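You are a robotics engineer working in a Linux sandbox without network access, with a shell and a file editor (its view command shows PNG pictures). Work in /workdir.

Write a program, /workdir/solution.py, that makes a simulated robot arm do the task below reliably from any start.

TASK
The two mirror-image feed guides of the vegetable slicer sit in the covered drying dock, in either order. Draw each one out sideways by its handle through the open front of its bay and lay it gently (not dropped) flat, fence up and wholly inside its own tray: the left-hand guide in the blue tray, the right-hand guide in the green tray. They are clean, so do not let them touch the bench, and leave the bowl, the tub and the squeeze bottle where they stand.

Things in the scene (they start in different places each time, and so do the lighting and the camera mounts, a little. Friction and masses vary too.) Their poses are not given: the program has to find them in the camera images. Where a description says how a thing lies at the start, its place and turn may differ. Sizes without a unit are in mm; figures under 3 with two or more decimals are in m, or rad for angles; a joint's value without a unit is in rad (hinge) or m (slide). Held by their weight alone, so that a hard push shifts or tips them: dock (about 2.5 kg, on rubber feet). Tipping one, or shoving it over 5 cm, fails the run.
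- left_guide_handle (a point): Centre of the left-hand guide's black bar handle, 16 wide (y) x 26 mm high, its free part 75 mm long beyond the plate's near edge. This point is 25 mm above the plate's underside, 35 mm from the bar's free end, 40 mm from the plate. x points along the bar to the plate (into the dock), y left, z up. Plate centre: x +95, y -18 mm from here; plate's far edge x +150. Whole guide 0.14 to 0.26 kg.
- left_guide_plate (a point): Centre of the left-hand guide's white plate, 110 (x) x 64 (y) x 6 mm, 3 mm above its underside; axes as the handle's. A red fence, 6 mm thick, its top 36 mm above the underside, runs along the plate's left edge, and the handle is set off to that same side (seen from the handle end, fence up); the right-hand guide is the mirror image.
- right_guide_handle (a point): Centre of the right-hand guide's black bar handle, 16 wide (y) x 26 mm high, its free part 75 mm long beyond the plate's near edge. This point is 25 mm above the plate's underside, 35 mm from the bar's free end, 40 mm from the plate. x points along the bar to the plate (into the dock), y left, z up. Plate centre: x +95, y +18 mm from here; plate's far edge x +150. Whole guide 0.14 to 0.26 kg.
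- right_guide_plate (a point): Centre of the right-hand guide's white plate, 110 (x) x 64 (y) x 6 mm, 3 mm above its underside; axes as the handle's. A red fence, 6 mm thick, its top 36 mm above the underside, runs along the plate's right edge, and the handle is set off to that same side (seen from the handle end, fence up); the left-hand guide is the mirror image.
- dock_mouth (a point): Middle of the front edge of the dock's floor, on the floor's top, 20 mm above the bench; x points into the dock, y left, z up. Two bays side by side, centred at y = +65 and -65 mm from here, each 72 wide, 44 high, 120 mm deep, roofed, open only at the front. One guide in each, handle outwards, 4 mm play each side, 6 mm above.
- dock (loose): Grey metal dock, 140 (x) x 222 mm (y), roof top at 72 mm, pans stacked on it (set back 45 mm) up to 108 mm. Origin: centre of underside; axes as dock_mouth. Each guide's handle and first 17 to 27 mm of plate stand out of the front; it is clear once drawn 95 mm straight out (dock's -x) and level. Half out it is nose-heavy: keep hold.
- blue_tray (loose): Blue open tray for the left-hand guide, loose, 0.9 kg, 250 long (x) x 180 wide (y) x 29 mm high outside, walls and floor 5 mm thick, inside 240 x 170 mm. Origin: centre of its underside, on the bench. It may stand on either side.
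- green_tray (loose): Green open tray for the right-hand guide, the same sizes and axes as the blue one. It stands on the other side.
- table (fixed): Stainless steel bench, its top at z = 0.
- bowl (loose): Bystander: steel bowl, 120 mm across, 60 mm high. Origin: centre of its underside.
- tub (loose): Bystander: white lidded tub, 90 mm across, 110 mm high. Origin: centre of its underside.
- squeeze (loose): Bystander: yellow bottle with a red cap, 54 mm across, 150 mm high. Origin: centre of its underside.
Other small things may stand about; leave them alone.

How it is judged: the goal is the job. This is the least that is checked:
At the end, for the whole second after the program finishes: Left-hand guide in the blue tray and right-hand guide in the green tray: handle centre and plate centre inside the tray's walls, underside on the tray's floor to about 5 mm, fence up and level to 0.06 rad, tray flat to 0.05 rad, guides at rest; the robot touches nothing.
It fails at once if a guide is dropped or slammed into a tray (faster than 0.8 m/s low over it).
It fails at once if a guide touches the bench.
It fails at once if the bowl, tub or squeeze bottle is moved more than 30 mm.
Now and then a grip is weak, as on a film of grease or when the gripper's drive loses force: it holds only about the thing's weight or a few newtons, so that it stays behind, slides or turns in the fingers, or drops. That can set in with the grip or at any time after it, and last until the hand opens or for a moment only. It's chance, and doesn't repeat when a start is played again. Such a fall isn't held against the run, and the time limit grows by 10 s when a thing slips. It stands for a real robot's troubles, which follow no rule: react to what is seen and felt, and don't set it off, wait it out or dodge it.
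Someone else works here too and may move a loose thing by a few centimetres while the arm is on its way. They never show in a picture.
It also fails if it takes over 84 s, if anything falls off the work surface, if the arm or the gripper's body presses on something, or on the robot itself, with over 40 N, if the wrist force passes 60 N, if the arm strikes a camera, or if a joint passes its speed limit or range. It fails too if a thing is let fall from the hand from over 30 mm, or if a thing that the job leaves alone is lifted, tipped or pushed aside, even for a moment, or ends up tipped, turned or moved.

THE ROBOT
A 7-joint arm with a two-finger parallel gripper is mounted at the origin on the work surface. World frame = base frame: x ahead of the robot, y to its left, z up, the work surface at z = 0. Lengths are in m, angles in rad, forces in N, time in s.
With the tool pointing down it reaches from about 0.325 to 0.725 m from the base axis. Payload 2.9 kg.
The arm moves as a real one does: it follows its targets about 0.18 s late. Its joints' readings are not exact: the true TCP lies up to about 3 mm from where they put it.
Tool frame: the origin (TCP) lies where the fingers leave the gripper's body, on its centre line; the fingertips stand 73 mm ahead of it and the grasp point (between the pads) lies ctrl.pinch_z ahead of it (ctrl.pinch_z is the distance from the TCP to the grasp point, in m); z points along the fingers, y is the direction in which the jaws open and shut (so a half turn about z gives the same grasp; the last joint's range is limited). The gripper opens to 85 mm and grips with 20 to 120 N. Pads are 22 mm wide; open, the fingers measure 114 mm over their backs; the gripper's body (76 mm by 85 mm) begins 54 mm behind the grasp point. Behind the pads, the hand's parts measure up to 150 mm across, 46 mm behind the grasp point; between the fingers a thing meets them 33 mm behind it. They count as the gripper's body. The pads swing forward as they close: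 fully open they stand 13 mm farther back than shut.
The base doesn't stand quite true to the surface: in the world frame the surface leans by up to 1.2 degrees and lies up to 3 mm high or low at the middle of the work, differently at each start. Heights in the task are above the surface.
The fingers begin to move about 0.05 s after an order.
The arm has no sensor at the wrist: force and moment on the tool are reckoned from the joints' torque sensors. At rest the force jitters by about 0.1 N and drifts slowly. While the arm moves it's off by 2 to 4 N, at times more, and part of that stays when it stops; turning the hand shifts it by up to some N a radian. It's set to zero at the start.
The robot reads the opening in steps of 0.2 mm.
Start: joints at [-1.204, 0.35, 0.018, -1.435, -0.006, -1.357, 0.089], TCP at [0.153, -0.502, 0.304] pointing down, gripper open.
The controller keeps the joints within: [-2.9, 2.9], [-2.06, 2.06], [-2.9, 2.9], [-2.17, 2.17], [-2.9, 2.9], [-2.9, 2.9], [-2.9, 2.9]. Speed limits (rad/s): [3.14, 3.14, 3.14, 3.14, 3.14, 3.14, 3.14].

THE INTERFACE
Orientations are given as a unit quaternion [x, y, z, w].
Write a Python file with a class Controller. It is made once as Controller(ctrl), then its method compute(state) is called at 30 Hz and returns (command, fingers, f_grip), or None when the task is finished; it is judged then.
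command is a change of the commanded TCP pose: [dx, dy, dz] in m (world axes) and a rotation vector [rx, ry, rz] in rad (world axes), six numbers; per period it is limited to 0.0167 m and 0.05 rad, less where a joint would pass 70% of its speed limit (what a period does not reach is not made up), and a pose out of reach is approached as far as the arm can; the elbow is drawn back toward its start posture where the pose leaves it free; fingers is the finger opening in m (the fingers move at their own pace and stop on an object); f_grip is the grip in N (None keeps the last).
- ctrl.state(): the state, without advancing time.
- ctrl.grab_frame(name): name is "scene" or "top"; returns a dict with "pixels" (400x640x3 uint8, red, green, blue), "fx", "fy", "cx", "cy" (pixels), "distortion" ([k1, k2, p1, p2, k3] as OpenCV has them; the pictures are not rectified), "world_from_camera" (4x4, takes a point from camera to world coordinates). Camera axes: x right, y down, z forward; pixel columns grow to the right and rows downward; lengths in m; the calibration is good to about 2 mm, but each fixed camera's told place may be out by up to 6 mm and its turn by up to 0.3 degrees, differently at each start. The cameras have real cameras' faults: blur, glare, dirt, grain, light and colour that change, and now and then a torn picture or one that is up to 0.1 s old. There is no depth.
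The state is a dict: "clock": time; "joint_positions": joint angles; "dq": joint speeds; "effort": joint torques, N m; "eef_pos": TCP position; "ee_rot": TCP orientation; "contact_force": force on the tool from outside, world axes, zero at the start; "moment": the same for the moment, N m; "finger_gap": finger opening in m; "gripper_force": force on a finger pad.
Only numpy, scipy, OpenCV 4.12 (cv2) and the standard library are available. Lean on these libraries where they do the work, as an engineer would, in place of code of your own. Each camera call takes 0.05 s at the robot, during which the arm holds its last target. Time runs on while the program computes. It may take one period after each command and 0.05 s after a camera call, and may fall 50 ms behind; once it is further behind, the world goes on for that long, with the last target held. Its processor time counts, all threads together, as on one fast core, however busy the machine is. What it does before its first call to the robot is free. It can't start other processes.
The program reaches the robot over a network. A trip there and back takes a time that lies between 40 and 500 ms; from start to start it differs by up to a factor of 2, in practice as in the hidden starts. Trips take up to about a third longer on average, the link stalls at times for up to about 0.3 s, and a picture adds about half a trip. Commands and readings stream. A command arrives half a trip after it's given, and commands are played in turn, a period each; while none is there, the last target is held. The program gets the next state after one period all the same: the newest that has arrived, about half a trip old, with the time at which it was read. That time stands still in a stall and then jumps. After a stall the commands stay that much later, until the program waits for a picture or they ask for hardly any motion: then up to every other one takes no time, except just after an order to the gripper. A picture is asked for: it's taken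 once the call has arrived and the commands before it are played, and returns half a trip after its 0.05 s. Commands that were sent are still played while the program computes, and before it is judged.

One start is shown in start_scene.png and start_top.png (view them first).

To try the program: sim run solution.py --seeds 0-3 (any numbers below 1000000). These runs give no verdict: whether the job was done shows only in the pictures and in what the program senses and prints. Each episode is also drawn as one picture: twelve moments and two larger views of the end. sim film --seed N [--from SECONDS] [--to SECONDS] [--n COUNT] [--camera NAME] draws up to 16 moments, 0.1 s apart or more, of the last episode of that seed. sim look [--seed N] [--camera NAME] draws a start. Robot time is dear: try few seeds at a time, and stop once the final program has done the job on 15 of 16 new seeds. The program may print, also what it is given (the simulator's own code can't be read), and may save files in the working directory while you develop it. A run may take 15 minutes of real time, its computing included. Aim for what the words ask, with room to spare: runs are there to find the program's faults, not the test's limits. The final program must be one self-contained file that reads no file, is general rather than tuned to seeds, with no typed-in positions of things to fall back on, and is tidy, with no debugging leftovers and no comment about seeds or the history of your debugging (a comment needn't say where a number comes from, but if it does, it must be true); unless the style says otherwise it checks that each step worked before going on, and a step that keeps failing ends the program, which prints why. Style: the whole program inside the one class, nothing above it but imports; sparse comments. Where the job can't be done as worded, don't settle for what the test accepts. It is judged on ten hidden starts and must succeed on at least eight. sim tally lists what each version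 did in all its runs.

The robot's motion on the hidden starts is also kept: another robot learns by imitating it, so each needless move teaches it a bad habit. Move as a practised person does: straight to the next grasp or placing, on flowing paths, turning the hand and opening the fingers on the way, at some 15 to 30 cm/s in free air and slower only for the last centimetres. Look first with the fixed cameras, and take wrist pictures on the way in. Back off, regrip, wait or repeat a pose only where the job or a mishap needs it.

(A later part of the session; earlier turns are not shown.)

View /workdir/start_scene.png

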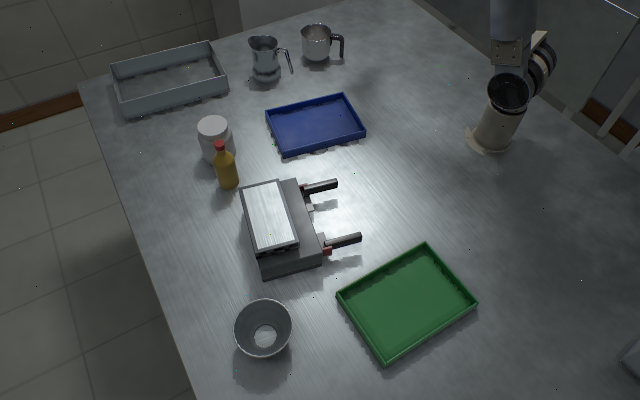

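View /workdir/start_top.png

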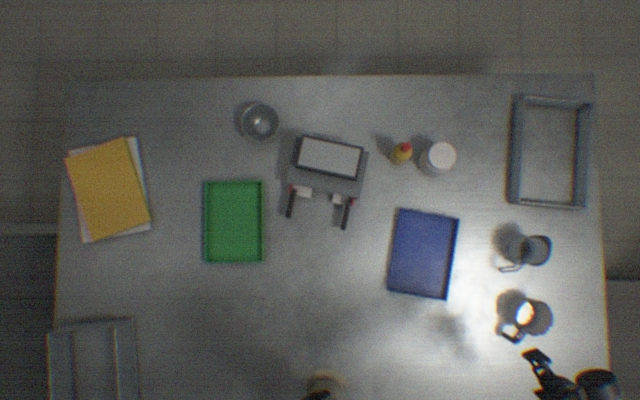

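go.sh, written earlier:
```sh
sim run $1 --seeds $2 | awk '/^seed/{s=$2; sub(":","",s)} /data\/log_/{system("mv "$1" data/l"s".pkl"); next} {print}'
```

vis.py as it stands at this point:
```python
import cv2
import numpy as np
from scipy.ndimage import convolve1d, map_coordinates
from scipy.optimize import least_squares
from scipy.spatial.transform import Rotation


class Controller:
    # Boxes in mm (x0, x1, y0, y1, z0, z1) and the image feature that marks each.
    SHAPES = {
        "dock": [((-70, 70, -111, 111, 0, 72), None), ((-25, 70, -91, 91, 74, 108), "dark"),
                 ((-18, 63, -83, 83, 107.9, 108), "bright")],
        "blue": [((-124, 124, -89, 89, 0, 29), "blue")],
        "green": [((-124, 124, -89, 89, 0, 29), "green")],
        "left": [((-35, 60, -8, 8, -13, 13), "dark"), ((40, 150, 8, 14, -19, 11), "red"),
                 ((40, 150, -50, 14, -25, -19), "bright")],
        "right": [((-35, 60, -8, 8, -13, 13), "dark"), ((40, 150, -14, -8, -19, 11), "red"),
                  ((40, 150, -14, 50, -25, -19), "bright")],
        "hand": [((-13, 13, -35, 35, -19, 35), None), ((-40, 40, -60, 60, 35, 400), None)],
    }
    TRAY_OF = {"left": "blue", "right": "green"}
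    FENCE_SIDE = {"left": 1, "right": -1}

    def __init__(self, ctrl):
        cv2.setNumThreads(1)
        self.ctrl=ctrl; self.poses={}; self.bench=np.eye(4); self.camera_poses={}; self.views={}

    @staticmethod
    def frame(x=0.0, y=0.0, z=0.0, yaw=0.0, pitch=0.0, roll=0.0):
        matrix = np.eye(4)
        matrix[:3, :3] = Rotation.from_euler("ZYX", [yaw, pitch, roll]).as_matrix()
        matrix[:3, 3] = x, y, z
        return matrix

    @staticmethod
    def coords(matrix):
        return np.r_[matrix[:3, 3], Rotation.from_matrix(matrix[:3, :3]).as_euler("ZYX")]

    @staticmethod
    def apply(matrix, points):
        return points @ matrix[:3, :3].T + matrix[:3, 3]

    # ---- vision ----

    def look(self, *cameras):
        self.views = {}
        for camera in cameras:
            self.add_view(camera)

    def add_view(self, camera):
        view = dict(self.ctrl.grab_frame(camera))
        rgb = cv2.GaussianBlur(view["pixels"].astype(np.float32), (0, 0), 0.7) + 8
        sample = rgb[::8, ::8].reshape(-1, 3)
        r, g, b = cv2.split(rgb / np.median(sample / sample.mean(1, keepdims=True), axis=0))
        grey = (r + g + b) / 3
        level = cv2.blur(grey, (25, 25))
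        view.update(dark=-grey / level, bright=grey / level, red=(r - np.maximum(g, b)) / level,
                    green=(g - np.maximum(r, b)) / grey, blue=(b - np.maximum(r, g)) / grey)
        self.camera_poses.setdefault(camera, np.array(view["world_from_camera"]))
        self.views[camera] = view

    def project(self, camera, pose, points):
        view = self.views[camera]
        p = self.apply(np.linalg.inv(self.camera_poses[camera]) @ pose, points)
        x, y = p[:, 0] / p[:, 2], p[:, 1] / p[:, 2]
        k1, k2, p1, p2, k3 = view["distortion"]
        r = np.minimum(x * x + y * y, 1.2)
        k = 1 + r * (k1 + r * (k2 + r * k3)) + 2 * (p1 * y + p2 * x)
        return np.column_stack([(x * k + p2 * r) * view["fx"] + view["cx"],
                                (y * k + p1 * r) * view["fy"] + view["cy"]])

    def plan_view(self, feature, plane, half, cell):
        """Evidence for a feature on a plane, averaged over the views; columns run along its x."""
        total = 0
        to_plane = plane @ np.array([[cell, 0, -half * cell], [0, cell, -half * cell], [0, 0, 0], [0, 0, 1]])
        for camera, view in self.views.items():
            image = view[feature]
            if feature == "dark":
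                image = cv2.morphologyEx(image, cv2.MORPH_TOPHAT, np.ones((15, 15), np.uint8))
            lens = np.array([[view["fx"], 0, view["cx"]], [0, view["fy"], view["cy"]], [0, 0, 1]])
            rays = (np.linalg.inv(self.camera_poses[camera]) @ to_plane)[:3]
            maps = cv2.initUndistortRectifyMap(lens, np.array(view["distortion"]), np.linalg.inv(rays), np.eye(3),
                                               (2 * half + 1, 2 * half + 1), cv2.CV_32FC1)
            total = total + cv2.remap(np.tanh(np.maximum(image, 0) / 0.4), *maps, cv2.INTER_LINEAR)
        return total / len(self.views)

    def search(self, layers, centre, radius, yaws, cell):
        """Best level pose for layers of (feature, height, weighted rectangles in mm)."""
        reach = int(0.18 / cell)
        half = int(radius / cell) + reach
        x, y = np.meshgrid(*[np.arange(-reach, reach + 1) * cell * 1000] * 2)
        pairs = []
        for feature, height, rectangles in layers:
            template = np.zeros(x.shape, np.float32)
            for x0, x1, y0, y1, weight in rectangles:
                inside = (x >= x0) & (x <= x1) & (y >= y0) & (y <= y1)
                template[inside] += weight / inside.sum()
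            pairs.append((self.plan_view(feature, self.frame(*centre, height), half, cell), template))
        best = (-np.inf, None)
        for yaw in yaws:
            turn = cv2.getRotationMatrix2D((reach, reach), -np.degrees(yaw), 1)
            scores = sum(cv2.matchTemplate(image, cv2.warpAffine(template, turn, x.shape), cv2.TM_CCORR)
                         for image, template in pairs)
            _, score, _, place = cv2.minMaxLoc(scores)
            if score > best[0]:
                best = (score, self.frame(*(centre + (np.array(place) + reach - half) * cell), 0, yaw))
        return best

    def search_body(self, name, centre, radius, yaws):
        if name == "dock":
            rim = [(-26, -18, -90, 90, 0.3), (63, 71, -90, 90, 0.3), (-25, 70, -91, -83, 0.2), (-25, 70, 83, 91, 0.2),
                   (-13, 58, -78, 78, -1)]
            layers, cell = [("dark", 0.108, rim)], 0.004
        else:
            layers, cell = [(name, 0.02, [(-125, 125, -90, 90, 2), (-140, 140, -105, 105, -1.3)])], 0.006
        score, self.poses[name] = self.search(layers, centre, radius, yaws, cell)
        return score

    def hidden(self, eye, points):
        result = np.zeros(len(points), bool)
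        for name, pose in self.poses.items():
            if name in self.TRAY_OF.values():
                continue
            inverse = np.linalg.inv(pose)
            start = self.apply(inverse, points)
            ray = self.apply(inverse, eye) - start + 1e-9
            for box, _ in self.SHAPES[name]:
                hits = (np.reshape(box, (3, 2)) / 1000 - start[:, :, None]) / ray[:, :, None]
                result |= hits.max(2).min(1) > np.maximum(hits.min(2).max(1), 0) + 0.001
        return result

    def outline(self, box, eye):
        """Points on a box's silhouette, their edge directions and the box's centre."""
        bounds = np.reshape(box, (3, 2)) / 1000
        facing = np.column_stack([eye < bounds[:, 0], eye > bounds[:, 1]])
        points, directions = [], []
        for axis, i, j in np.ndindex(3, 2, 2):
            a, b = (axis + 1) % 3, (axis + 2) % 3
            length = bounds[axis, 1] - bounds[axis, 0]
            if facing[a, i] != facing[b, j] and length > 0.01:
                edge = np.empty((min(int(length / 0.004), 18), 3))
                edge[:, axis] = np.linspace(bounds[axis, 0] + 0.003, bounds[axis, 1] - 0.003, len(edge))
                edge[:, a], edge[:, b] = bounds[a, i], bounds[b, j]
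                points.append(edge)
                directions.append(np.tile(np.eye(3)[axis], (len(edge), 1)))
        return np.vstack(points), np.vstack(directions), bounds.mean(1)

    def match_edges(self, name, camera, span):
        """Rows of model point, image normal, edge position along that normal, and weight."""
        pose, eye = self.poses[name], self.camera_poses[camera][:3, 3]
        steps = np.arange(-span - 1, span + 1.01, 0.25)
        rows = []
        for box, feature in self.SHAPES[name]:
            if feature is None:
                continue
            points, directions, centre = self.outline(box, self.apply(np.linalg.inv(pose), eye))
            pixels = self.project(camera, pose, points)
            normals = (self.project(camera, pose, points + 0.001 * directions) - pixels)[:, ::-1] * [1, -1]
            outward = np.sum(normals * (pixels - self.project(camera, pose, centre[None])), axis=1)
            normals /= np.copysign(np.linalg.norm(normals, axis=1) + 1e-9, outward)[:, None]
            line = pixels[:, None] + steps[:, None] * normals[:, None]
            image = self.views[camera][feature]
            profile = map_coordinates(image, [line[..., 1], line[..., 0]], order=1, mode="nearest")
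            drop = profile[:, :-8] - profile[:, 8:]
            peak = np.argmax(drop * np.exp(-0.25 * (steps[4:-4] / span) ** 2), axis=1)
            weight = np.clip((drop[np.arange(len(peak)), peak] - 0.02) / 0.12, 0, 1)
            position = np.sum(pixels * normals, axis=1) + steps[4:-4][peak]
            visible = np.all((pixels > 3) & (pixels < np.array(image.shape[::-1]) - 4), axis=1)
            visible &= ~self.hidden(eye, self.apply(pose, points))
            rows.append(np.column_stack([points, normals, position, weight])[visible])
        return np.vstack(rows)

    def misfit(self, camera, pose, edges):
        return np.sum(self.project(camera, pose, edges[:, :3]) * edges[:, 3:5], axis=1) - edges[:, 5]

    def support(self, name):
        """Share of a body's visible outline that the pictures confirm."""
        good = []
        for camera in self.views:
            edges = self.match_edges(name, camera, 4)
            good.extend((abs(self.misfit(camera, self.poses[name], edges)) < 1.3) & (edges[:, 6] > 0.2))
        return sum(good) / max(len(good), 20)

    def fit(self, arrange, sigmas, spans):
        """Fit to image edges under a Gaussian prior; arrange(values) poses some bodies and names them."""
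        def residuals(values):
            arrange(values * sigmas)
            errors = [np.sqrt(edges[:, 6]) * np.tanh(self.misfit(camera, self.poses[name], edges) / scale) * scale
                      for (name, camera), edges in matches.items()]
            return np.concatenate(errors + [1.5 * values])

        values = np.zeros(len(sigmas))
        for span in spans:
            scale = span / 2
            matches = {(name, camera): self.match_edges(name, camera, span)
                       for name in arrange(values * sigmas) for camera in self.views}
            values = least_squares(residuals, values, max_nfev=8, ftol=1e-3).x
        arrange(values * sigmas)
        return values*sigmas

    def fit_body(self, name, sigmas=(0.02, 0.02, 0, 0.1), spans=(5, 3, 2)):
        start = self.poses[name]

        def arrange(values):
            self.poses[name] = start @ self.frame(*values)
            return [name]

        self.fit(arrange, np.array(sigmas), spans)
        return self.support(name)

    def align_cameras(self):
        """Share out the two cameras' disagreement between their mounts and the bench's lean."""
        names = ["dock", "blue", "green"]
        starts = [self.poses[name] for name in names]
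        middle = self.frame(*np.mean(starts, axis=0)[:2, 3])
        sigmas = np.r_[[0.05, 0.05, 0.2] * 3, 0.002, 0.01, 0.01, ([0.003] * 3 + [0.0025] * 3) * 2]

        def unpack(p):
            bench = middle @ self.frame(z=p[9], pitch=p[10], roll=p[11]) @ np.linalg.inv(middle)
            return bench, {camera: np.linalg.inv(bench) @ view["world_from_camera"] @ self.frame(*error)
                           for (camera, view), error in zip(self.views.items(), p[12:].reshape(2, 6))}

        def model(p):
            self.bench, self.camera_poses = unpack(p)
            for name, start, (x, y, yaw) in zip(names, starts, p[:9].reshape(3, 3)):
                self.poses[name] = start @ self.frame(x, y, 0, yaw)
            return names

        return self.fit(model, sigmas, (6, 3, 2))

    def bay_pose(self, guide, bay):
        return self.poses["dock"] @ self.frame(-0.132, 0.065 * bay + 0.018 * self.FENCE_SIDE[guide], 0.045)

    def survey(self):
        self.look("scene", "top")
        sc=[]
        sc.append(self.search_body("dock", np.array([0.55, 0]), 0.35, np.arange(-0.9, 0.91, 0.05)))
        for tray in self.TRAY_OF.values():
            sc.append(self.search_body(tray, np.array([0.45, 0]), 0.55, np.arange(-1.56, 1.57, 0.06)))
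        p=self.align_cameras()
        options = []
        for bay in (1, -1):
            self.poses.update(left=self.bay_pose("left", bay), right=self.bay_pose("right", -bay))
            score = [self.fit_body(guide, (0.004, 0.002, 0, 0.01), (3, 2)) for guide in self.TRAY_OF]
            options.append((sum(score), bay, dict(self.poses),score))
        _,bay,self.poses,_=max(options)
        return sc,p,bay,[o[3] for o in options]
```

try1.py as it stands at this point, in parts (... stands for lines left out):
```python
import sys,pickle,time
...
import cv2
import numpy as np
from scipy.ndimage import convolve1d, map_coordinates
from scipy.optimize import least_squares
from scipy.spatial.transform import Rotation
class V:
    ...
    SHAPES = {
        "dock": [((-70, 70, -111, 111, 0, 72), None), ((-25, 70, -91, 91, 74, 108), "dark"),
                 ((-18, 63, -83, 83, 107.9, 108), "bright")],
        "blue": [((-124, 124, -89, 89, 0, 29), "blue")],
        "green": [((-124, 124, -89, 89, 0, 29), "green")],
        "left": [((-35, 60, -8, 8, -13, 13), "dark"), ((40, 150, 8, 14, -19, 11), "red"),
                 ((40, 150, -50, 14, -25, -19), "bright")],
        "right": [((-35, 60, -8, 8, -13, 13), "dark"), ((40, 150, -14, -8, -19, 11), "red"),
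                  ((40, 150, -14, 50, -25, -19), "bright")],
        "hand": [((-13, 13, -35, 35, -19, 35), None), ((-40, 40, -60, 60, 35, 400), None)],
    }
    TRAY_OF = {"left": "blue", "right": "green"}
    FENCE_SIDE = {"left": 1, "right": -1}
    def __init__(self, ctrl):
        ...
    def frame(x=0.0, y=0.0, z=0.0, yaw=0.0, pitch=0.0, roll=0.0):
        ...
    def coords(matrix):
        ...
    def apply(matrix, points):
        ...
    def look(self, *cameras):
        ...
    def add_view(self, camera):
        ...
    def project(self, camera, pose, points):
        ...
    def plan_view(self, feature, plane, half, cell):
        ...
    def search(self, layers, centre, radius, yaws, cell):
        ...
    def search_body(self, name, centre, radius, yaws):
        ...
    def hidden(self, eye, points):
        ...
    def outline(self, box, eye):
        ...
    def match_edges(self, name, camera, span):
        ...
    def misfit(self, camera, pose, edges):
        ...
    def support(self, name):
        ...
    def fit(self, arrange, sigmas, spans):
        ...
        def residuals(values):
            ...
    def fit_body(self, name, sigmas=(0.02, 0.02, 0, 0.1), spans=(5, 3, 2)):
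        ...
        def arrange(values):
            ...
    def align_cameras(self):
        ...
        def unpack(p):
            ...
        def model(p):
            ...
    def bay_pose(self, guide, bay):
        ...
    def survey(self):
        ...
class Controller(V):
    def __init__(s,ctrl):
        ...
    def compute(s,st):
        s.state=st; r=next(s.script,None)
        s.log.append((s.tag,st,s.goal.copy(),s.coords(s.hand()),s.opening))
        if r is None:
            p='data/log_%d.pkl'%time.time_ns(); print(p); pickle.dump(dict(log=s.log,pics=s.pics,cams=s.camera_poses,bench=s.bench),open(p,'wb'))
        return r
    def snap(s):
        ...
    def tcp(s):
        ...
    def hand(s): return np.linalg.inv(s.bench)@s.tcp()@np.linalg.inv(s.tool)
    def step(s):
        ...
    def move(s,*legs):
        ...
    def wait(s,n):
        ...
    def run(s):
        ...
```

```bash
cd /workdir; python3 - <<'E'
v=open('vis.py').read()
def part(a,b): return v[v.index(a):v.index(b)]
head='''from collections import deque

import cv2
import numpy as np
from scipy.ndimage import convolve1d, map_coordinates
from scipy.optimize import differential_evolution, least_squares
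from scipy.spatial.transform import Rotation


class Controller:
    """Draws both feed guides out of the dock and lays each in its own tray.

    Poses are 4x4 matrices in a frame level with the bench. The hand's frame lies at the
    grasp point, z up and y across the jaws; a guide's lies at the centre of its handle.
    """

    class Mishap(Exception):
        pass

    # Boxes in mm (x0, x1, y0, y1, z0, z1), each with the image feature that marks it.
    SHAPES = {
        "dock": [((-70, 70, -111, 111, 0, 72), None), ((-25, 70, -91, 91, 74, 108), "dark"),
                 ((-18, 63, -83, 83, 107.9, 108), "bright")],
        "blue": [((-124, 124, -89, 89, 0, 29), "blue")],
        "green": [((-124, 124, -89, 89, 0, 29), "green")],
        "left": [((-35, 60, -8, 8, -13, 13), "dark"), ((40, 150, 8, 14, -19, 11), "red"),
                 ((40, 150, -50, 14, -25, -19), "bright")],
        "right": [((-35, 60, -8, 8, -13, 13), "dark"), ((40, 150, -14, -8, -19, 11), "red"),
                  ((40, 150, -14, 50, -25, -19), "bright")],
        "hand": [((-13, 13, -35, 35, -19, 35), None), ((-40, 40, -60, 60, 35, 400), None)],
    }
    TRAY_OF = {"left": "blue", "right": "green"}
    FENCE_SIDE = {"left": 1, "right": -1}
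    GRASP = (0.018, 0.0, 0.005)
    RATE = 30
    TRAVEL_SPEED = 0.27
    TRAVEL_HEIGHT = 0.13
    GRIP = 80
    ATTEMPTS = 5

    def __init__(self, ctrl):
        cv2.setNumThreads(1)
        self.ctrl = ctrl
        self.state = None
        self.tool = self.frame(z=ctrl.pinch_z, roll=np.pi)
        # Commands add to the arm's nominal start pose, not to the sagged one it reports.
        self.sent = self.frame(0.153, -0.502, 0.304, -1.275, roll=np.pi)
        self.goal = None
        self.opening, self.grip = 0.085, self.GRIP
        self.forces, self.clocks = deque(maxlen=12), deque(maxlen=4)
        self.tare = np.zeros(3)
        self.bench = np.eye(4)
        self.views, self.camera_poses, self.poses = {}, {}, {}
        self.lies_in = dict.fromkeys(self.TRAY_OF, "dock")
        self.grasp = None
        self.slipped = False
        self.script = self.run()

    def compute(self, state):
        self.state = state
        self.forces.append(state["contact_force"])
        self.clocks.append(state["clock"])
        return next(self.script, None)

    # ---- the job ----

    def run(self):
        try:
            self.survey()
            self.goal = self.coords(np.linalg.inv(self.bench) @ self.sent @ np.linalg.inv(self.tool))
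            pending = sorted(self.TRAY_OF, key=lambda guide: self.distance(self.poses[guide], self.hand()))
            for _ in range(3):
                for guide in pending:
                    yield from self.deliver(guide)
                self.look("scene", "top")
                pending = [guide for guide in self.TRAY_OF if not self.seen_in_tray(guide)]
                if not pending:
                    print("Done: both guides lie in their trays.")
                    return
            raise self.Mishap(f"the {pending[0]} guide does not lie flat in its tray")
        except self.Mishap as reason:
            print(f"Stopped: {reason}.")

    def deliver(self, guide):
        for attempt in range(self.ATTEMPTS):
            try:
                if not self.holding():
                    if attempt or self.lies_in[guide] != "dock":
                        yield from self.find_again(guide)
                        if self.flat_in_tray(guide):
                            return
                    yield from self.pick(guide)
                if self.depth_in_dock(guide) > 0:
                    yield from self.draw(guide)
                yield from self.carry(guide)
                yield from self.lay_down(guide)
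                return
            except self.Mishap as reason:
                print(f"{self.state['clock']:.1f} s, {guide} guide: {reason}.")
        raise self.Mishap(f"{self.ATTEMPTS} tries at the {guide} guide failed")

    def pick(self, guide):
        self.grasp, self.slipped = self.frame(*self.GRASP), False
        for _ in range(3):
            for tray in self.trays_in_lane(guide):
                yield from self.slide_aside(tray, guide)
            self.opening = 0.06
            yield from self.travel(self.raised(self.poses[guide] @ self.grasp, 0.048))
            if self.lies_in[guide] != "dock":
                break
            self.look("scene")
            self.relocate("dock")
            for tray in self.trays_in_lane(guide, 0.06):
                self.track(tray)
            if not self.trays_in_lane(guide):
                break
        else:
            raise self.Mishap("a tray still blocks the way out of the dock")
        target = self.poses[guide] @ self.grasp
        yield from self.move((self.raised(target, 0.048), 0.15), (target, 0.11))
        yield from self.close(0.012, 0.021)
        self.lies_in[guide] = None

    def slide_aside(self, tray, guide):
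        """A tray's wall stands higher than the dock's floor, so the tray must leave the guide's lane."""
        side = np.sign(self.relative("dock", tray)[1])
        wall = self.frame(-0.02, side * 0.0875, 0.032)
        self.opening = 0.04
        yield from self.travel(self.raised(self.poses[tray] @ wall, 0.05))
        self.look("scene")
        self.relocate(tray)
        target = self.poses[tray] @ wall
        yield from self.move((self.raised(target, 0.05), 0.15), (target, 0.1))
        try:
            yield from self.close(0.002, 0.011)
            step = self.frame(*self.poses["dock"][:3, :3] @ [-0.001, side * 0.003, 0])
            while tray in self.trays_in_lane(guide, 0.015):
                self.shift(tray, step)
            yield from self.move((self.poses[tray] @ wall, 0.1), give=(0, 0, 0.0004))
        except self.Mishap as reason:
            print(f"{self.state['clock']:.1f} s, {tray} tray: {reason}.")
        yield from self.release()

    def draw(self, guide):
        for _ in range(3):
            x, y = self.relative("dock", guide)[:2]
            level = self.poses["dock"] @ self.frame(x - 0.003, y, 0.048) @ self.grasp
            clear = self.poses["dock"] @ self.frame(-0.233, y, 0.049) @ self.grasp
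            yield from self.move((level, 0.025), (clear, 0.1), give=(0, 0.0012, 0.0003), held=True)
            self.look("scene")
            self.check_grasp(guide)
            if not self.slipped or self.depth_in_dock(guide) < -0.005:
                return
        raise self.Mishap("it does not come out of the dock")

    def carry(self, guide):
        tray, dock = self.TRAY_OF[guide], self.poses["dock"]
        above = self.raised(self.rest_pose(guide) @ self.frame(*self.GRASP), 0.085 if self.slipped else 0.06)
        start, end = (self.coords(np.linalg.inv(dock) @ pose) for pose in (self.frame(*self.goal), above))
        # Swing round the dock's front corner before advancing.
        bend = start + 0.75 * (end - start)
        bend[0] = min(bend[0], start[0] + 0.025)
        start[2], bend[2] = self.TRAVEL_HEIGHT - 0.01, self.TRAVEL_HEIGHT
        yield from self.move((dock @ self.frame(*start), 0.2), (dock @ self.frame(*bend), self.TRAVEL_SPEED),
                             (above, 0.2), held=True)
        self.look("scene")
        self.check_grasp(guide)
        self.relocate(tray)

    def lay_down(self, guide):
        # A guide that has turned in the fingers is held lightly, so that the tray's floor levels it.
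        rest = self.rest_pose(guide) @ self.frame(*self.grasp[:3, 3])
        margin, press = (0.014, 7) if self.slipped else (0.007, 4)
        legs = [(self.raised(rest, self.goal[2] - rest[2, 3]), 0.15)]
        if self.slipped:
            self.grip = 20
        yield from self.move(*legs, (self.raised(rest, margin), 0.05 if self.slipped else 0.11),
                             (self.raised(rest, -0.015), 0.012), held=True,
                             until=lambda: self.touching(rest[2, 3] + margin + 0.006, press))
        if self.force()[2] < press:
            raise self.Mishap("the tray's floor was not felt")
        yield from self.release()
        self.poses[guide], self.lies_in[guide] = self.rest_pose(guide), self.TRAY_OF[guide]
        if "dock" not in self.lies_in.values():
            yield from self.move((self.raised(rest, 0.1), 0.2))

    def touching(self, height, press):
        if self.hand()[2, 3] > height:
            self.tare = np.median(self.forces, axis=0)
            if self.force()[2] > 2 * press:
                self.halt()
                raise self.Mishap("it met something above the tray's floor")
            return False
        return self.force()[2] >= press

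    def find_again(self, guide):
        """Let go, move out of the cameras' way and see where everything lies."""
        yield from self.release()
        x, y = self.goal[:2]
        bearing = np.arctan2(y, x) - np.copysign(0.6, y)
        yield from self.travel(self.frame(0.36 * np.cos(bearing), 0.36 * np.sin(bearing), 0.2, self.goal[3]))
        for _ in range(3):
            self.look("scene", "top")
            for name in ("dock", *self.TRAY_OF.values()):
                self.track(name)
            if self.search_guide(guide):
                docked = self.depth_in_dock(guide) > 0
                self.lies_in[guide] = "dock" if docked else self.TRAY_OF[guide] if self.flat_in_tray(guide) else None
                if self.poses[guide][2, 2] < 0.75:
                    raise self.Mishap("it has toppled and cannot be taken from above")
                return
        raise self.Mishap("it is nowhere to be seen fence up")

    # ---- layout ----

    def bay_pose(self, guide, bay):
        return self.poses["dock"] @ self.frame(-0.132, 0.065 * bay + 0.018 * self.FENCE_SIDE[guide], 0.045)

    def rest_pose(self, guide):
        return self.poses[self.TRAY_OF[guide]] @ self.frame(-0.0575, 0.018 * self.FENCE_SIDE[guide], 0.03)

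    def depth_in_dock(self, guide):
        nose = np.array([0.15, -0.018 * self.FENCE_SIDE[guide], -0.022])
        x, y, z = self.apply(np.linalg.inv(self.poses["dock"]) @ self.poses[guide], nose)
        return x + 0.07 if abs(y) < 0.1 and z < 0.06 else -np.inf

    def trays_in_lane(self, guide, margin=0.002):
        def footprint(pose, length, width):
            x, y, _, yaw = self.coords(pose)[:4]
            return (1000 * x, 1000 * y), (1000 * length, 1000 * width), np.degrees(yaw)

        if self.depth_in_dock(guide) < 0:
            return []
        middle = self.poses["dock"] @ self.frame(-0.14, np.copysign(0.065, self.relative("dock", guide)[1]))
        lane = footprint(middle, 0.106 + 2 * margin, 0.064 + 2 * margin)
        return [tray for tray in self.TRAY_OF.values()
                if cv2.rotatedRectangleIntersection(lane, footprint(self.poses[tray], 0.25, 0.18))[0]]

    def flat_in_tray(self, guide):
        pose = np.linalg.inv(self.poses[self.TRAY_OF[guide]]) @ self.poses[guide]
        corners = np.array([(-35, 8, -25), (-35, -8, -25), (40, -50, -25), (150, -50, -25), (150, 14, -25)])
        corners = self.apply(pose, corners * [1, self.FENCE_SIDE[guide], 1] / 1000)
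        return bool(np.all(abs(corners) < [0.123, 0.088, 0.017]))

    # ---- motion ----

    def hand(self):
        tcp = self.frame(*self.state["eef_pos"])
        tcp[:3, :3] = Rotation.from_quat(self.state["ee_rot"]).as_matrix()
        return np.linalg.inv(self.bench) @ tcp @ np.linalg.inv(self.tool)

    def force(self):
        return self.state["contact_force"] - self.tare

    def holding(self):
        return self.opening == 0 and self.state["finger_gap"] > 0.008

    def command(self):
        target = self.bench @ self.frame(*self.goal) @ self.tool
        shift = target[:3, 3] - self.sent[:3, 3]
        turn = Rotation.from_matrix(target[:3, :3] @ self.sent[:3, :3].T).as_rotvec()
        change = np.r_[shift, turn] / max(1, np.linalg.norm(shift) / 0.012, np.linalg.norm(turn) / 0.045)
        self.sent[:3, 3] += change[:3]
        self.sent[:3, :3] = Rotation.from_rotvec(change[3:]).as_matrix() @ self.sent[:3, :3]
        return change, self.opening, self.grip

    def halt(self):
        """Take back the lead that the target has over the arm."""
        self.goal = np.r_[self.hand()[:3, 3], self.goal[3:]]

    def move(self, *legs, give=None, until=None, held=False):
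        """Follow legs of (pose, speed) with rounded corners; give is in m/s per N along the hand's axes."""
        path = [self.goal]
        for pose, speed in legs:
            end = self.coords(pose)
            change = end - path[-1]
            seconds = max(np.linalg.norm(change[:3]) / speed, np.linalg.norm(change[3:]))
            path.extend(np.linspace(path[-1], end, int(seconds * self.RATE) + 2)[1:])
        window = np.hanning(13)
        path = deque(convolve1d(np.pad(path, ((3, 4), (0, 0)), "edge"), window / window.sum(), axis=0, mode="nearest"))
        while path:
            if until and until():
                return self.halt()
            if np.linalg.norm(self.force()) > 25:
                self.halt()
                yield from self.wait(lambda: np.linalg.norm(self.force()) < 15, 1.0)
                raise self.Mishap("the hand met resistance")
            if held and not self.holding():
                raise self.Mishap("it slipped out of the fingers")
            if give:
                axes = self.hand()[:3, :3]
                push = axes.T @ self.force()
                # Steady contact means the bench frame is a little off, so that is what yields.
                self.bench = self.bench @ self.frame(*axes @ ((push - np.clip(push, -2, 2)) * give / self.RATE))
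            blind = until and self.clocks[0] == self.clocks[-1]
            if not blind:
                self.goal = path.popleft()
            yield self.command()

    def travel(self, target):
        """Go to a pose by an arch that clears the trays, the handles and the dock's roof."""
        here = self.frame(*self.goal)
        legs = []
        if here[2, 3] < self.TRAVEL_HEIGHT - 0.02:
            legs.append((self.raised(here, self.TRAVEL_HEIGHT - 0.02 - here[2, 3]), 0.22))
        if target[2, 3] < self.TRAVEL_HEIGHT:
            legs.append((self.raised(target, self.TRAVEL_HEIGHT - target[2, 3]), self.TRAVEL_SPEED))
        yield from self.move(*legs, (target, 0.2))

    def wait(self, condition, seconds):
        deadline = self.state["clock"] + seconds
        while not condition() and self.state["clock"] < deadline:
            yield self.command()
        return condition()

    def close(self, thinnest, thickest):
        def gripped():
            return self.state["gripper_force"] > 0.6 * self.grip and self.state["finger_gap"] < thickest

        if not (yield from self.wait(lambda: self.distance(self.hand(), self.frame(*self.goal)) < 0.012, 1.5)):
            self.sent = self.bench @ self.hand() @ self.tool
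            self.halt()
            raise self.Mishap("the hand did not reach its grasp")
        self.tare = np.median(self.forces, axis=0)
        for _ in range(2):
            self.opening, self.grip = 0, self.GRIP
            if (yield from self.wait(gripped, 1.2)) and self.state["finger_gap"] > thinnest:
                return
            missed = not thinnest < self.state["finger_gap"] < thickest
            yield from self.release()
            if missed:
                break
        raise self.Mishap("the fingers got no firm hold")

    def release(self):
        self.opening = 0.045
        if not (yield from self.wait(lambda: self.state["finger_gap"] > 0.021, 1.5)):
            raise self.Mishap("the fingers did not open")

    # ---- finding things ----

    def survey(self):
        for _ in range(4):
            self.camera_poses, self.poses = {}, {}
            self.look("scene", "top")
            workspace = np.array([0.5, 0.0])
            self.search_body("dock", workspace, 0.35, np.arange(-0.9, 0.91, 0.05))
            for tray in self.TRAY_OF.values():
                self.search_body(tray, workspace, 0.55, np.arange(-1.56, 1.57, 0.06))
            self.align_cameras()
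            orders = []
            for bay in (1, -1):
                self.poses.update(left=self.bay_pose("left", bay), right=self.bay_pose("right", -bay))
                score = np.mean([self.fit_body(guide, (0.006, 0.002), (3, 2)) for guide in self.TRAY_OF])
                orders.append((score, dict(self.poses)))
            (worse, _), (better, self.poses) = sorted(orders, key=lambda order: order[0])
            if better > worse + 0.25 and min(map(self.support, ("dock", *self.TRAY_OF.values()))) > 0.5:
                return
        raise self.Mishap("the dock, both guides and both trays were not all found")

    def track(self, name):
        """Follow the dock or a tray if it has been moved; False if the pictures do not show it well."""
        before = self.poses[name]
        self.search_body(name, before[:2, 3], 0.08, self.coords(before)[3] + np.arange(-0.3, 0.31, 0.05))
        seen = self.fit_body(name, (0.02, 0.02, 0, 0.1), (5, 3, 2)) > 0.5
        after, self.poses[name] = self.poses[name], before
        moved = self.distance(after, before) > 0.003 or abs(self.coords(after)[3] - self.coords(before)[3]) > 0.02
        if seen and moved:
            self.shift(name, after @ np.linalg.inv(before))
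        return seen

    def relocate(self, name):
        for _ in range(3):
            if self.track(name):
                return
            self.look("scene", "top")
        raise self.Mishap(f"lost sight of the {name if name == 'dock' else name + ' tray'}")

    def shift(self, name, motion):
        for body in [name] + [guide for guide, place in self.lies_in.items() if place == name]:
            self.poses[body] = motion @ self.poses[body]

    def check_grasp(self, guide):
        """See whether the guide has slid or turned in the fingers."""
        expected = self.poses[guide] = self.poses["hand"] @ np.linalg.inv(self.grasp)
        seen = self.fit_body(guide, (0.006, 0.004, 0.006, 0, 0.05), (7, 4, 2)) > 0.5
        slide, _, _, _, pitch, _ = self.coords(np.linalg.inv(expected) @ self.poses[guide])
        if not seen or abs(slide) > 0.012 or abs(pitch) > 0.06:
            self.look("scene", "top")
            start = self.poses["hand"] @ np.linalg.inv(self.frame(*self.GRASP))
            bounds = [(-0.015, 0.06), (-0.008, 0.008), (-0.03, 0.025), (-0.03, 0.03), (-0.2, 1.3), (-0.03, 0.03)]
            if self.fit_guide(guide, start, bounds) > 0.45:
                x, _, z, _, pitch, _ = self.relative(guide, "hand")
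                if abs(x - self.GRASP[0]) > 0.012 or abs(pitch) > 0.06:
                    self.grasp, self.slipped = self.frame(x, 0, z, pitch=pitch), True
        self.poses[guide] = self.frame(*self.goal) @ np.linalg.inv(self.grasp)

    def seen_in_tray(self, guide):
        self.track(self.TRAY_OF[guide])
        seen = self.fit_body(guide, (0.01, 0.01, 0.003, 0.1, 0.03, 0.03), (7, 4, 2)) > 0.4
        return seen and self.flat_in_tray(guide)

    def search_guide(self, guide):
        side, last = self.FENCE_SIDE[guide], self.poses[guide]
        other = next(name for name in self.TRAY_OF if name != guide)
        for camera, view in self.views.items():
            fence = np.array([(x, -0.011 * side, z) for x in (0.035, 0.155) for z in (-0.025, 0.016)])
            if self.lies_in[other] != "dock":
                hull = cv2.convexHull(self.project(camera, self.poses[other], fence).astype(np.int32))
                cv2.polylines(cv2.fillConvexPoly(view["red"], hull, 0), [hull], True, 0, 5)
        red = [(40, 150, 11 * side - 7, 11 * side + 7, 2), (20, 170, 11 * side - 25, 11 * side + 25, -1)]
        dark = [(-35, 55, -8, 8, 1), (-50, 55, -25, 25, -1)]
        starts = [self.bay_pose(guide, np.sign(self.relative("dock", guide)[1])) @ self.frame(-0.03)]
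        for lift in (0.0, 0.02):
            layers = [("red", 0.025 + lift, red), ("dark", 0.03 + lift, dark)]
            pose = self.search(layers, last[:2, 3], 0.5, np.arange(-np.pi, np.pi, 0.1), 0.005)
            starts.append(self.raised(pose, 0.025 + lift))
        bounds = [(-0.04, 0.04), (-0.025, 0.025), (-0.02, 0.03), (-0.25, 0.25), (-0.5, 0.5), (-0.7, 0.7)]
        fits = [(self.fit_guide(guide, start, bounds), self.poses[guide]) for start in starts]
        score, pose = max(fits, key=lambda fit: fit[0])
        self.poses[guide] = pose if score > 0.5 else last
        return score > 0.5

    def fit_guide(self, guide, start, bounds):
        """Lay the guide's parts over their colours within bounds about a pose, then fit its edges."""
        side = self.FENCE_SIDE[guide]
        probes = {"dark": [(x, 0, z) for x in np.linspace(-31, 55, 8) for z in (-8, 8)],
                  "red": [(x, 11 * side, z) for x in np.linspace(44, 146, 8) for z in (-10, 7)],
                  "bright": [(x, y * side, -19) for x in np.linspace(45, 145, 5) for y in (-22, -45)]}
        images = {(camera, feature): cv2.GaussianBlur(self.evidence(camera, feature), (0, 0), 1.5)
                  for camera in self.views for feature in probes}

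        def cost(values):
            turns = Rotation.from_euler("ZYX", values[3:].T).as_matrix()
            total = 0
            for (camera, feature), image in images.items():
                points = np.array(probes[feature]) / 1000 @ turns.transpose(0, 2, 1) + values[:3].T[:, None]
                pixels = self.project(camera, start, points.reshape(-1, 3))
                score = map_coordinates(image, pixels.T[::-1], order=1).reshape(len(turns), -1).mean(1)
                total = total - score * (0.5 if feature == "bright" else 1)
            return total

        best = differential_evolution(cost, bounds, maxiter=50, popsize=12, polish=False, vectorized=True,
                                      updating="deferred")
        self.poses[guide] = start @ self.frame(*best.x)
        return self.fit_body(guide, (0.01, 0.01, 0.01, 0.1, 0.1, 0.15), (5, 3, 2))

'''
vis=part('    def align_cameras','    def bay_pose').replace('        return self.fit(model','        self.fit(model')
vis='''    def align_cameras(self):
        """Share out the two cameras' disagreement between their mounts and the bench's lean."""
        starts = {name: self.poses[name] for name in ("dock", *self.TRAY_OF.values())}
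        middle = self.frame(*np.mean(list(starts.values()), axis=0)[:2, 3])

        def arrange(values):
            shifts, (height, pitch, roll), mounts = np.split(values, [9, 12])
            self.bench = middle @ self.frame(z=height, pitch=pitch, roll=roll) @ np.linalg.inv(middle)
            for (camera, view), error in zip(self.views.items(), mounts.reshape(2, 6)):
                self.camera_poses[camera] = np.linalg.inv(self.bench) @ view["world_from_camera"] @ self.frame(*error)
            for (name, start), (x, y, yaw) in zip(starts.items(), shifts.reshape(3, 3)):
                self.poses[name] = start @ self.frame(x, y, 0, yaw)
            return list(starts)

        sigmas = np.r_[[0.05, 0.05, 0.2] * 3, 0.0015, 0.008, 0.01, ([0.003] * 3 + [0.0025] * 3) * 2]
        self.fit(arrange, sigmas, (6, 3, 2))

    # ---- image matching ----

    def look(self, *cameras):
        self.views = {camera: dict(self.ctrl.grab_frame(camera)) for camera in cameras}
        self.state = self.ctrl.state()
        self.poses["hand"] = self.hand()
        for camera, view in self.views.items():
            self.camera_poses.setdefault(camera, np.array(view["world_from_camera"]))
            rgb = cv2.GaussianBlur(view["pixels"].astype(np.float32), (0, 0), 0.7) + 8
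            sample = rgb[::8, ::8].reshape(-1, 3)
            r, g, b = cv2.split(rgb / np.median(sample / sample.mean(1, keepdims=True), axis=0))
            grey = (r + g + b) / 3
            level = cv2.blur(grey, (25, 25))
            view.update(dark=-grey / level, bright=grey / level, red=(r - np.maximum(g, b)) / level,
                        green=(g - np.maximum(r, b)) / grey, blue=(b - np.maximum(r, g)) / grey)

    def evidence(self, camera, feature):
        image = self.views[camera][feature]
        width = {"dark": 19, "bright": 45}.get(feature)
        if width:
            image = cv2.morphologyEx(image, cv2.MORPH_TOPHAT, np.ones((width, width), np.uint8))
        return np.tanh(np.maximum(image, 0) / 0.4)

'''+part('    def project','    def align_cameras')
for a,b in [('''            image = view[feature]
            if feature == "dark":
                image = cv2.morphologyEx(image, cv2.MORPH_TOPHAT, np.ones((15, 15), np.uint8))
''',''),('np.tanh(np.maximum(image, 0) / 0.4), *maps','self.evidence(camera, feature), *maps'),
 ('        return best\n','        return best[1]\n'),('score, self.poses[name] = self.search','self.poses[name] = self.search'),('        return score\n',''),('        return values*sigmas\n',''),('sigmas=(0.02, 0.02, 0, 0.1), spans=(5, 3, 2)','sigmas, spans')]:
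    assert a in vis,a; vis=vis.replace(a,b)
geo='    # ---- geometry ----\n\n'+part('    @staticmethod\n    def frame','    # ---- vision')+'''    @staticmethod
    def distance(pose, other):
        return np.linalg.norm(pose[:3, 3] - other[:3, 3])

    def raised(self, pose, height):
        return self.frame(z=height) @ pose

    def relative(self, base, name):
        return self.coords(np.linalg.inv(self.poses[base]) @ self.poses[name])
'''
open('solution.py','w').write(head+vis+geo)
E
cat > devtail.py <<'E'

import pickle,time
np.set_printoptions(precision=3,suppress=True,linewidth=200)
class Controller(Base):
    def __init__(s,c):
        super().__init__(c); s.log=[]; s.pics=[]; s.tag=''
    def inject(s,r): return r
    def compute(s,st):
        r=super().compute(st)
        g=s.script; n=[]
        while g is not None and hasattr(g,'gi_code'): n.append(g.gi_code.co_name); g=g.gi_yieldfrom
        s.tag=[x for x in n if x not in('move','wait')][-1]
        if s.goal is not None: s.log.append((s.tag,s.state,s.goal.copy(),s.coords(s.hand()),s.opening))
        if r is None:
            p='data/log_%d.pkl'%time.time_ns(); print(p); pickle.dump(dict(log=s.log,pics=s.pics,cams=s.camera_poses,bench=s.bench),open(p,'wb'))
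            pk={}
            for l in s.log: pk[l[0]]=max(pk.get(l[0],0),round(float(np.linalg.norm(l[1]['contact_force']))))
            print(pk,'looks',[(p[0],len(p[1])) for p in s.pics])
            print('end',[s.relative(t,g) for g,t in s.TRAY_OF.items()],'trim',(s.bench-s.b0)[:3,3]*1e3)
            return None
        return s.inject(r)
    def survey(s): super().survey(); s.b0=s.bench.copy()
    def look(s,*c):
        super().look(*c); s.pics.append((s.tag,{k:{a:b for a,b in v.items() if a not in('dark','bright','red','green','blue')} for k,v in s.views.items()},dict(s.poses),s.goal,s.state,dict(s.lies_in),s.bench))
    def fit_body(s,n,sg,sp):
        a=s.poses[n]; r=super().fit_body(n,sg,sp)
        if len(sg)>4 or (len(sg)==4 and r<.7): print(' %.1f'%s.state['clock'],s.tag,n,'%.2f'%r,(s.coords(np.linalg.inv(a)@s.poses[n])*1e3).round())
        return r
    def halt(s):
        super().halt(); print('  halt z %.1f'%(s.goal[2]*1e3))
E
cat > mk.sh <<'E'
sed 's/^class Controller/class Base/' solution.py | cat - devtail.py $1 > dev.py
E
sh mk.sh; sh go.sh dev.py 2-6;  sh go.sh dev.py 19
```

```text
seed 2: ran (24.08 s, 0.61 s of it while the program computed)
  peaks (forces smoothed over 0.04 s; joint_speed as a share of its limit): {'wrist_N': 18.29, 'joint_speed': 0.3}; upsets: ['blue_tray was moved 19 mm at 8.9 s']
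  printed:
     7.3 draw left 0.97 [ 5. -2. -0. -0.  3. -0.]
     9.8 carry left 0.97 [ -1.  -9.   6.  -0. -23.   0.]
      halt z 32.4
     17.3 draw right 0.94 [-1. -1.  0.  0. -3. -0.]
     19.6 carry right 0.95 [-2.  1. -1. -0. 21.  0.]
      halt z 36.7
     22.6 lay_down left 0.78 [  2.  -0.   3.  18. -26.  -4.]
     22.6 lay_down right 0.84 [ -1.  -4.   1.  10. -13.   7.]
    Done: both guides lie in their trays.
    {'travel': 4, 'pick': 4, 'close': 5, 'draw': 16, 'carry': 5, 'lay_down': 4, 'release': 21, 'run': 2} looks [('', 2), ('travel', 1), ('draw', 1), ('carry', 1), ('travel', 1), ('draw', 1), ('carry', 1), ('lay_down', 2)]
    end [array([-0.055,  0.018,  0.033,  0.018, -0.026, -0.004]), array([-0.059, -0.022,  0.031,  0.01 , -0.013,  0.007])] trim [-0.008 -0.011  0.617]
seed 3: ran (22.38 s, 0.57 s of it while the program computed)
  peaks (forces smoothed over 0.04 s; joint_speed as a share of its limit): {'wrist_N': 14.59, 'joint_speed': 0.62}; upsets: ['blue_tray was moved 25 mm at 1.9 s']
  printed:
     3.5 travel blue 0.46 [ -30.   14.    0. -252.    0.    0.]
     6.5 draw left 0.93 [ 5. -3.  2. -0.  9.  0.]
     8.2 carry left 0.95 [-1. -1.  4.  0. 17.  0.]
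      halt z 34.5
     15.4 draw right 0.99 [-1. -2.  1.  0. -6. -0.]
     17.7 carry right 0.99 [ 2. -7.  5.  0.  1.  0.]
      halt z 32.0
     20.9 lay_down left 0.89 [ 3. -9. -1. 38. -8. -8.]
     20.9 lay_down right 0.71 [ -0.  -1.   0.  10.  -9. -26.]
    Done: both guides lie in their trays.
    {'travel': 4, 'pick': 3, 'close': 4, 'draw': 5, 'carry': 5, 'lay_down': 3, 'release': 17, 'run': 2} looks [('', 2), ('travel', 1), ('draw', 1), ('carry', 1), ('travel', 1), ('draw', 1), ('carry', 1), ('lay_down', 2)]
    end [array([-0.055,  0.009,  0.029,  0.038, -0.008, -0.008]), array([-0.058, -0.019,  0.03 ,  0.01 , -0.009, -0.026])] trim [-0.012  0.072 -0.247]
seed 4: ran (25.37 s, 0.62 s of it while the program computed)
  peaks (forces smoothed over 0.04 s; joint_speed as a share of its limit): {'wrist_N': 13.89, 'joint_speed': 0.38}
  printed:
     7.5 draw left 0.86 [  2.  -1.  -0.   0. -22.  -0.]
     10.0 carry left 0.89 [-1. -5.  1.  0. -7. -0.]
      halt z 33.6
     17.5 draw right 0.80 [ 2. -1. -0. -0. 78. -0.]
     17.9 draw right 0.83 [  0.   2.   3. -12.  14.  -8.]
     20.3 carry right 0.92 [ -0.   0.  -3.   0. -10.  -0.]
      halt z 47.9
     23.9 lay_down left 0.92 [  4.   2.   1. -18. -32. -10.]
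     23.9 lay_down right 0.76 [ -3.  -1.   0.   3. -27.  18.]
    Done: both guides lie in their trays.
    {'travel': 6, 'pick': 4, 'close': 5, 'draw': 14, 'carry': 7, 'lay_down': 7, 'release': 15, 'run': 4} looks [('', 2), ('travel', 1), ('draw', 1), ('carry', 1), ('travel', 1), ('draw', 1), ('draw', 2), ('carry', 1), ('lay_down', 2)]
    end [array([-0.054,  0.02 ,  0.031, -0.018, -0.032, -0.01 ]), array([-0.06 , -0.019,  0.03 ,  0.003, -0.027,  0.018])] trim [-0.003 -0.015  0.56 ]
seed 5: ran (45.85 s, 9.32 s of it while the program computed)
  peaks (forces smoothed over 0.04 s; joint_speed as a share of its limit): {'wrist_N': 21.06, 'joint_speed': 0.55}
  printed:
     6.7 draw right 0.96 [ 4. -3.  1.  0.  7. -0.]
     9.2 carry right 0.99 [-4. -5.  6. -0. -9. -0.]
     9.2 carry green 0.67 [-2.  0.  0.  1.  0.  0.]
      halt z 35.2
     16.3 draw left 0.88 [-1. -1.  1.  0. 14.  0.]
     18.7 carry left 0.93 [-3.  1. -0.  0. 29.  0.]
     18.7 carry blue 0.55 [ 1. -1.  0. 74.  0.  0.]
      halt z 33.8
     22.0 lay_down left 0.40 [ -1.   2.  -1. -73.   1. -17.]
     22.0 lay_down right 0.77 [  1.  -2.  -1.  27. -19. -14.]
     24.3 travel green 0.66 [-1.  0.  0.  1.  0.  0.]
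     24.3 travel left 0.01 [ 0.  2.  1.  5. -3. -7.]
     24.3 travel left 0.46 [  -3.    1.    1.  -12. -102.  -83.]
     24.3 travel left 0.46 [  -9.    2.   -7.  -37. -174.  -70.]
     25.3 travel left 0.00 [-0.  1.  0.  3. -1. -2.]
     25.3 travel left 0.46 [ -1.   2.   1. -26. -81. -44.]
     25.3 travel left 0.47 [  -6.    2.   -5.  -31. -166.  -70.]
     26.3 travel green 0.70 [-0. -0.  0. -1.  0.  0.]
     26.3 travel left 0.01 [ 0.  2.  1.  4. -3. -2.]
     26.3 travel left 0.45 [  -5.    2.   -2.  -26. -130.  -62.]
     26.3 travel left 0.45 [  -6.    4.   -3.  -37. -132.  -62.]
    26.3 s, left guide: it is nowhere to be seen fence up.
     28.6 travel left 0.00 [ 0.  2.  0.  2. -1. -3.]
     28.6 travel left 0.43 [ -3.   2.   4. -30. -43. -49.]
     28.6 travel left 0.44 [ -2.   1.   4. -29. -32.  32.]
     29.6 travel green 0.68 [-1. -0.  0. -0.  0.  0.]
     29.6 travel left 0.01 [-0. -1.  0.  1. -0.  1.]
     29.6 travel left 0.45 [ -4.   1.   4. -23. -69. -73.]
     29.6 travel left 0.45 [ -10.    3.   -5.  -48. -129.  -40.]
     30.6 travel green 0.70 [0. 0. 0. 0. 0. 0.]
     30.6 travel left 0.01 [-0.  1.  0.  1. -0.  1.]
     30.6 travel left 0.46 [ -3.   1.   5. -19. -71. -58.]
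     30.6 travel left 0.46 [ -4.   2.   0. -35. -93. -98.]
    30.6 s, left guide: it is nowhere to be seen fence up.
     33.0 travel green 0.67 [-1. -0.  0.  0.  0.  0.]
     33.0 travel left 0.01 [-0.  0.  1.  8. -3. -5.]
     33.0 travel left 0.45 [ -2.   1.   1. -26. -78. -29.]
     33.0 travel left 0.47 [  -4.    1.   -2.  -14. -139. -133.]
     33.9 travel green 0.69 [-0.  0.  0.  0.  0.  0.]
     33.9 travel left 0.00 [ 0.  1.  1.  5. -3. -1.]
     33.9 travel left 0.48 [ -5.   2.   0. -37. -95. -36.]
     33.9 travel left 0.48 [ -6.   3.  -3. -47. -95. -31.]
     35.0 travel green 0.70 [-1.  0.  0.  1.  0.  0.]
     35.0 travel left 0.00 [-0. -1.  0.  4. -1. -5.]
     35.0 travel left 0.45 [  -7.    2.   -1.  -26. -112.  -55.]
     35.0 travel left 0.45 [  -7.    4.   -4.  -49. -120.  -22.]
    35.0 s, left guide: it is nowhere to be seen fence up.
     37.5 travel green 0.67 [-0. -0.  0.  6.  0.  0.]
     37.5 travel left 0.00 [ 0. -0. -0. -2.  2.  1.]
     37.5 travel left 0.46 [ -5.   2.   4. -42. -59.  11.]
     37.5 travel left 0.46 [  -7.    2.   -2.  -38. -118.  -75.]
     38.5 travel green 0.68 [-0.  0.  0. -2.  0.  0.]
     38.5 travel left 0.02 [ 0.  1.  1.  5. -4. -1.]
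     38.5 travel left 0.43 [ -6.   1.   1. -28. -87. -19.]
     38.5 travel left 0.43 [ -6.   1.  -2. -30. -85. -30.]
     39.5 travel left 0.00 [-0. -0.  0.  0. -1. -0.]
     39.5 travel left 0.45 [ -2.   2.   4. -27. -63. -27.]
     39.5 travel left 0.45 [  -7.    4.   -1.  -57. -122.  -18.]
    39.5 s, left guide: it is nowhere to be seen fence up.
     41.9 travel left 0.02 [ 0.  0. -0. -2.  3. -2.]
     41.9 travel left 0.45 [  -6.    3.   -2.  -37. -132.  -45.]
     41.9 travel left 0.47 [  -6.    2.   -6.  -31. -162.  -96.]
     42.9 travel green 0.65 [-1. -0.  0.  3.  0.  0.]
     42.9 travel left 0.00 [-0.  1.  1.  4. -3.  0.]
     42.9 travel left 0.45 [ -6.   4.  -2. -55. -99. -26.]
     42.9 travel left 0.43 [  -9.    3.   -3.  -47. -128.  -58.]
     43.9 travel green 0.69 [-1.  0.  0.  0.  0.  0.]
     43.9 travel left 0.00 [-0.  0.  0.  0. -1. -0.]
     43.9 travel left 0.45 [ -4.   1.   4. -22. -80.   7.]
     43.9 travel left 0.44 [  -3.    1.   -3.  -23. -127.  -52.]
    43.9 s, left guide: it is nowhere to be seen fence up.
    Stopped: 5 tries at the left guide failed.
    {'travel': 6, 'pick': 4, 'close': 4, 'draw': 9, 'carry': 6, 'lay_down': 7, 'release': 25, 'run': 4} looks [('', 2), ('travel', 1), ('draw', 1), ('carry', 1), ('travel', 1), ('draw', 1), ('carry', 1), ('lay_down', 2), ('travel', 2), ('travel', 2), ('travel', 2), ('travel', 2), ('travel', 2), ('travel', 2), ('travel', 2), ('travel', 2), ('travel', 2), ('travel', 2), ('travel', 2), ('travel', 2), ('travel', 2), ('travel', 2), ('travel', 2)]
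    end [array([-0.059,  0.02 ,  0.029, -0.073,  0.001, -0.017]), array([-0.056, -0.02 ,  0.029,  0.027, -0.019, -0.014])] trim [-0.001  0.023 -0.124]
seed 6: ran (24.13 s, 0.68 s of it while the program computed)
  peaks (forces smoothed over 0.04 s; joint_speed as a share of its limit): {'wrist_N': 30.07, 'joint_speed': 0.8}
  printed:
     6.7 draw right 0.92 [ 7. -3. -1.  0.  2. -0.]
     9.3 carry right 0.88 [ 4. -2. -1. -0. -8. -0.]
      halt z 41.4
     17.7 draw left 0.59 [-0. -1.  1.  0.  5. -0.]
     19.3 carry left 0.77 [ 2. -4.  3.  0.  5.  0.]
      halt z 35.8
     22.6 lay_down left 0.77 [  1.  -0.   2.   8. -10.  -4.]
     22.6 lay_down right 0.83 [  2. -10.   0.   2. -18.  10.]
    Done: both guides lie in their trays.
    {'travel': 6, 'pick': 5, 'close': 5, 'draw': 7, 'carry': 7, 'lay_down': 5, 'release': 32, 'run': 4} looks [('', 2), ('travel', 1), ('draw', 1), ('carry', 1), ('travel', 1), ('draw', 1), ('carry', 1), ('lay_down', 2)]
    end [array([-0.057,  0.018,  0.032,  0.008, -0.01 , -0.004]), array([-0.055, -0.028,  0.03 ,  0.002, -0.018,  0.01 ])] trim [-0.003  0.003 -0.402]
seed 2 drawn, picture: /workdir/pics/film_32_2.png
seed 3 drawn, picture: /workdir/pics/film_32_3.png
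seed 4 drawn, picture: /workdir/pics/film_32_4.png
seed 5 drawn, picture: /workdir/pics/film_32_5.png
seed 6 drawn, picture: /workdir/pics/film_32_6.png
5 run
seed 19: ran (32.85 s, 0.68 s of it while the program computed)
  peaks (forces smoothed over 0.04 s; joint_speed as a share of its limit): {'wrist_N': 41.13, 'joint_speed': 0.54}
  printed:
     7.4 draw right 0.80 [ 2. -1. -2. -0. -0. -0.]
     9.3 carry right 0.91 [  1.  -6.   3.  -0. -15.  -0.]
      halt z 76.8
    9.9 s, right guide: it met something above the tray's floor.
     11.0 carry right 0.92 [  -4.   -1.   -1.    0. -135.   -0.]
     11.4 carry right 0.96 [-0. -4.  1. 23.  1. -4.]
      halt z 28.5
     25.3 draw left 0.69 [ -0.   3.  -2.   0. -14.  -0.]
     28.2 carry left 0.70 [-5.  3. -3. -0. 15. -0.]
      halt z 35.7
     31.3 lay_down left 0.69 [-0. -2.  0. -3. -7. -5.]
     31.3 lay_down right 0.75 [  4.   6.  -3.  18. -20. -21.]
    Done: both guides lie in their trays.
    {'travel': 6, 'pick': 2, 'close': 4, 'draw': 11, 'carry': 10, 'lay_down': 6, 'release': 43, 'slide_aside': 11, 'run': 3} looks [('', 2), ('travel', 1), ('draw', 1), ('carry', 1), ('carry', 1), ('carry', 2), ('travel', 1), ('travel', 1), ('draw', 1), ('carry', 1), ('lay_down', 2)]
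    end [array([-0.058,  0.016,  0.03 , -0.003, -0.007, -0.005]), array([-0.053, -0.012,  0.027,  0.018, -0.02 , -0.021])] trim [-0.011 -0.028  1.196]
seed 19 drawn, picture: /workdir/pics/film_33_19.png
1 run
```

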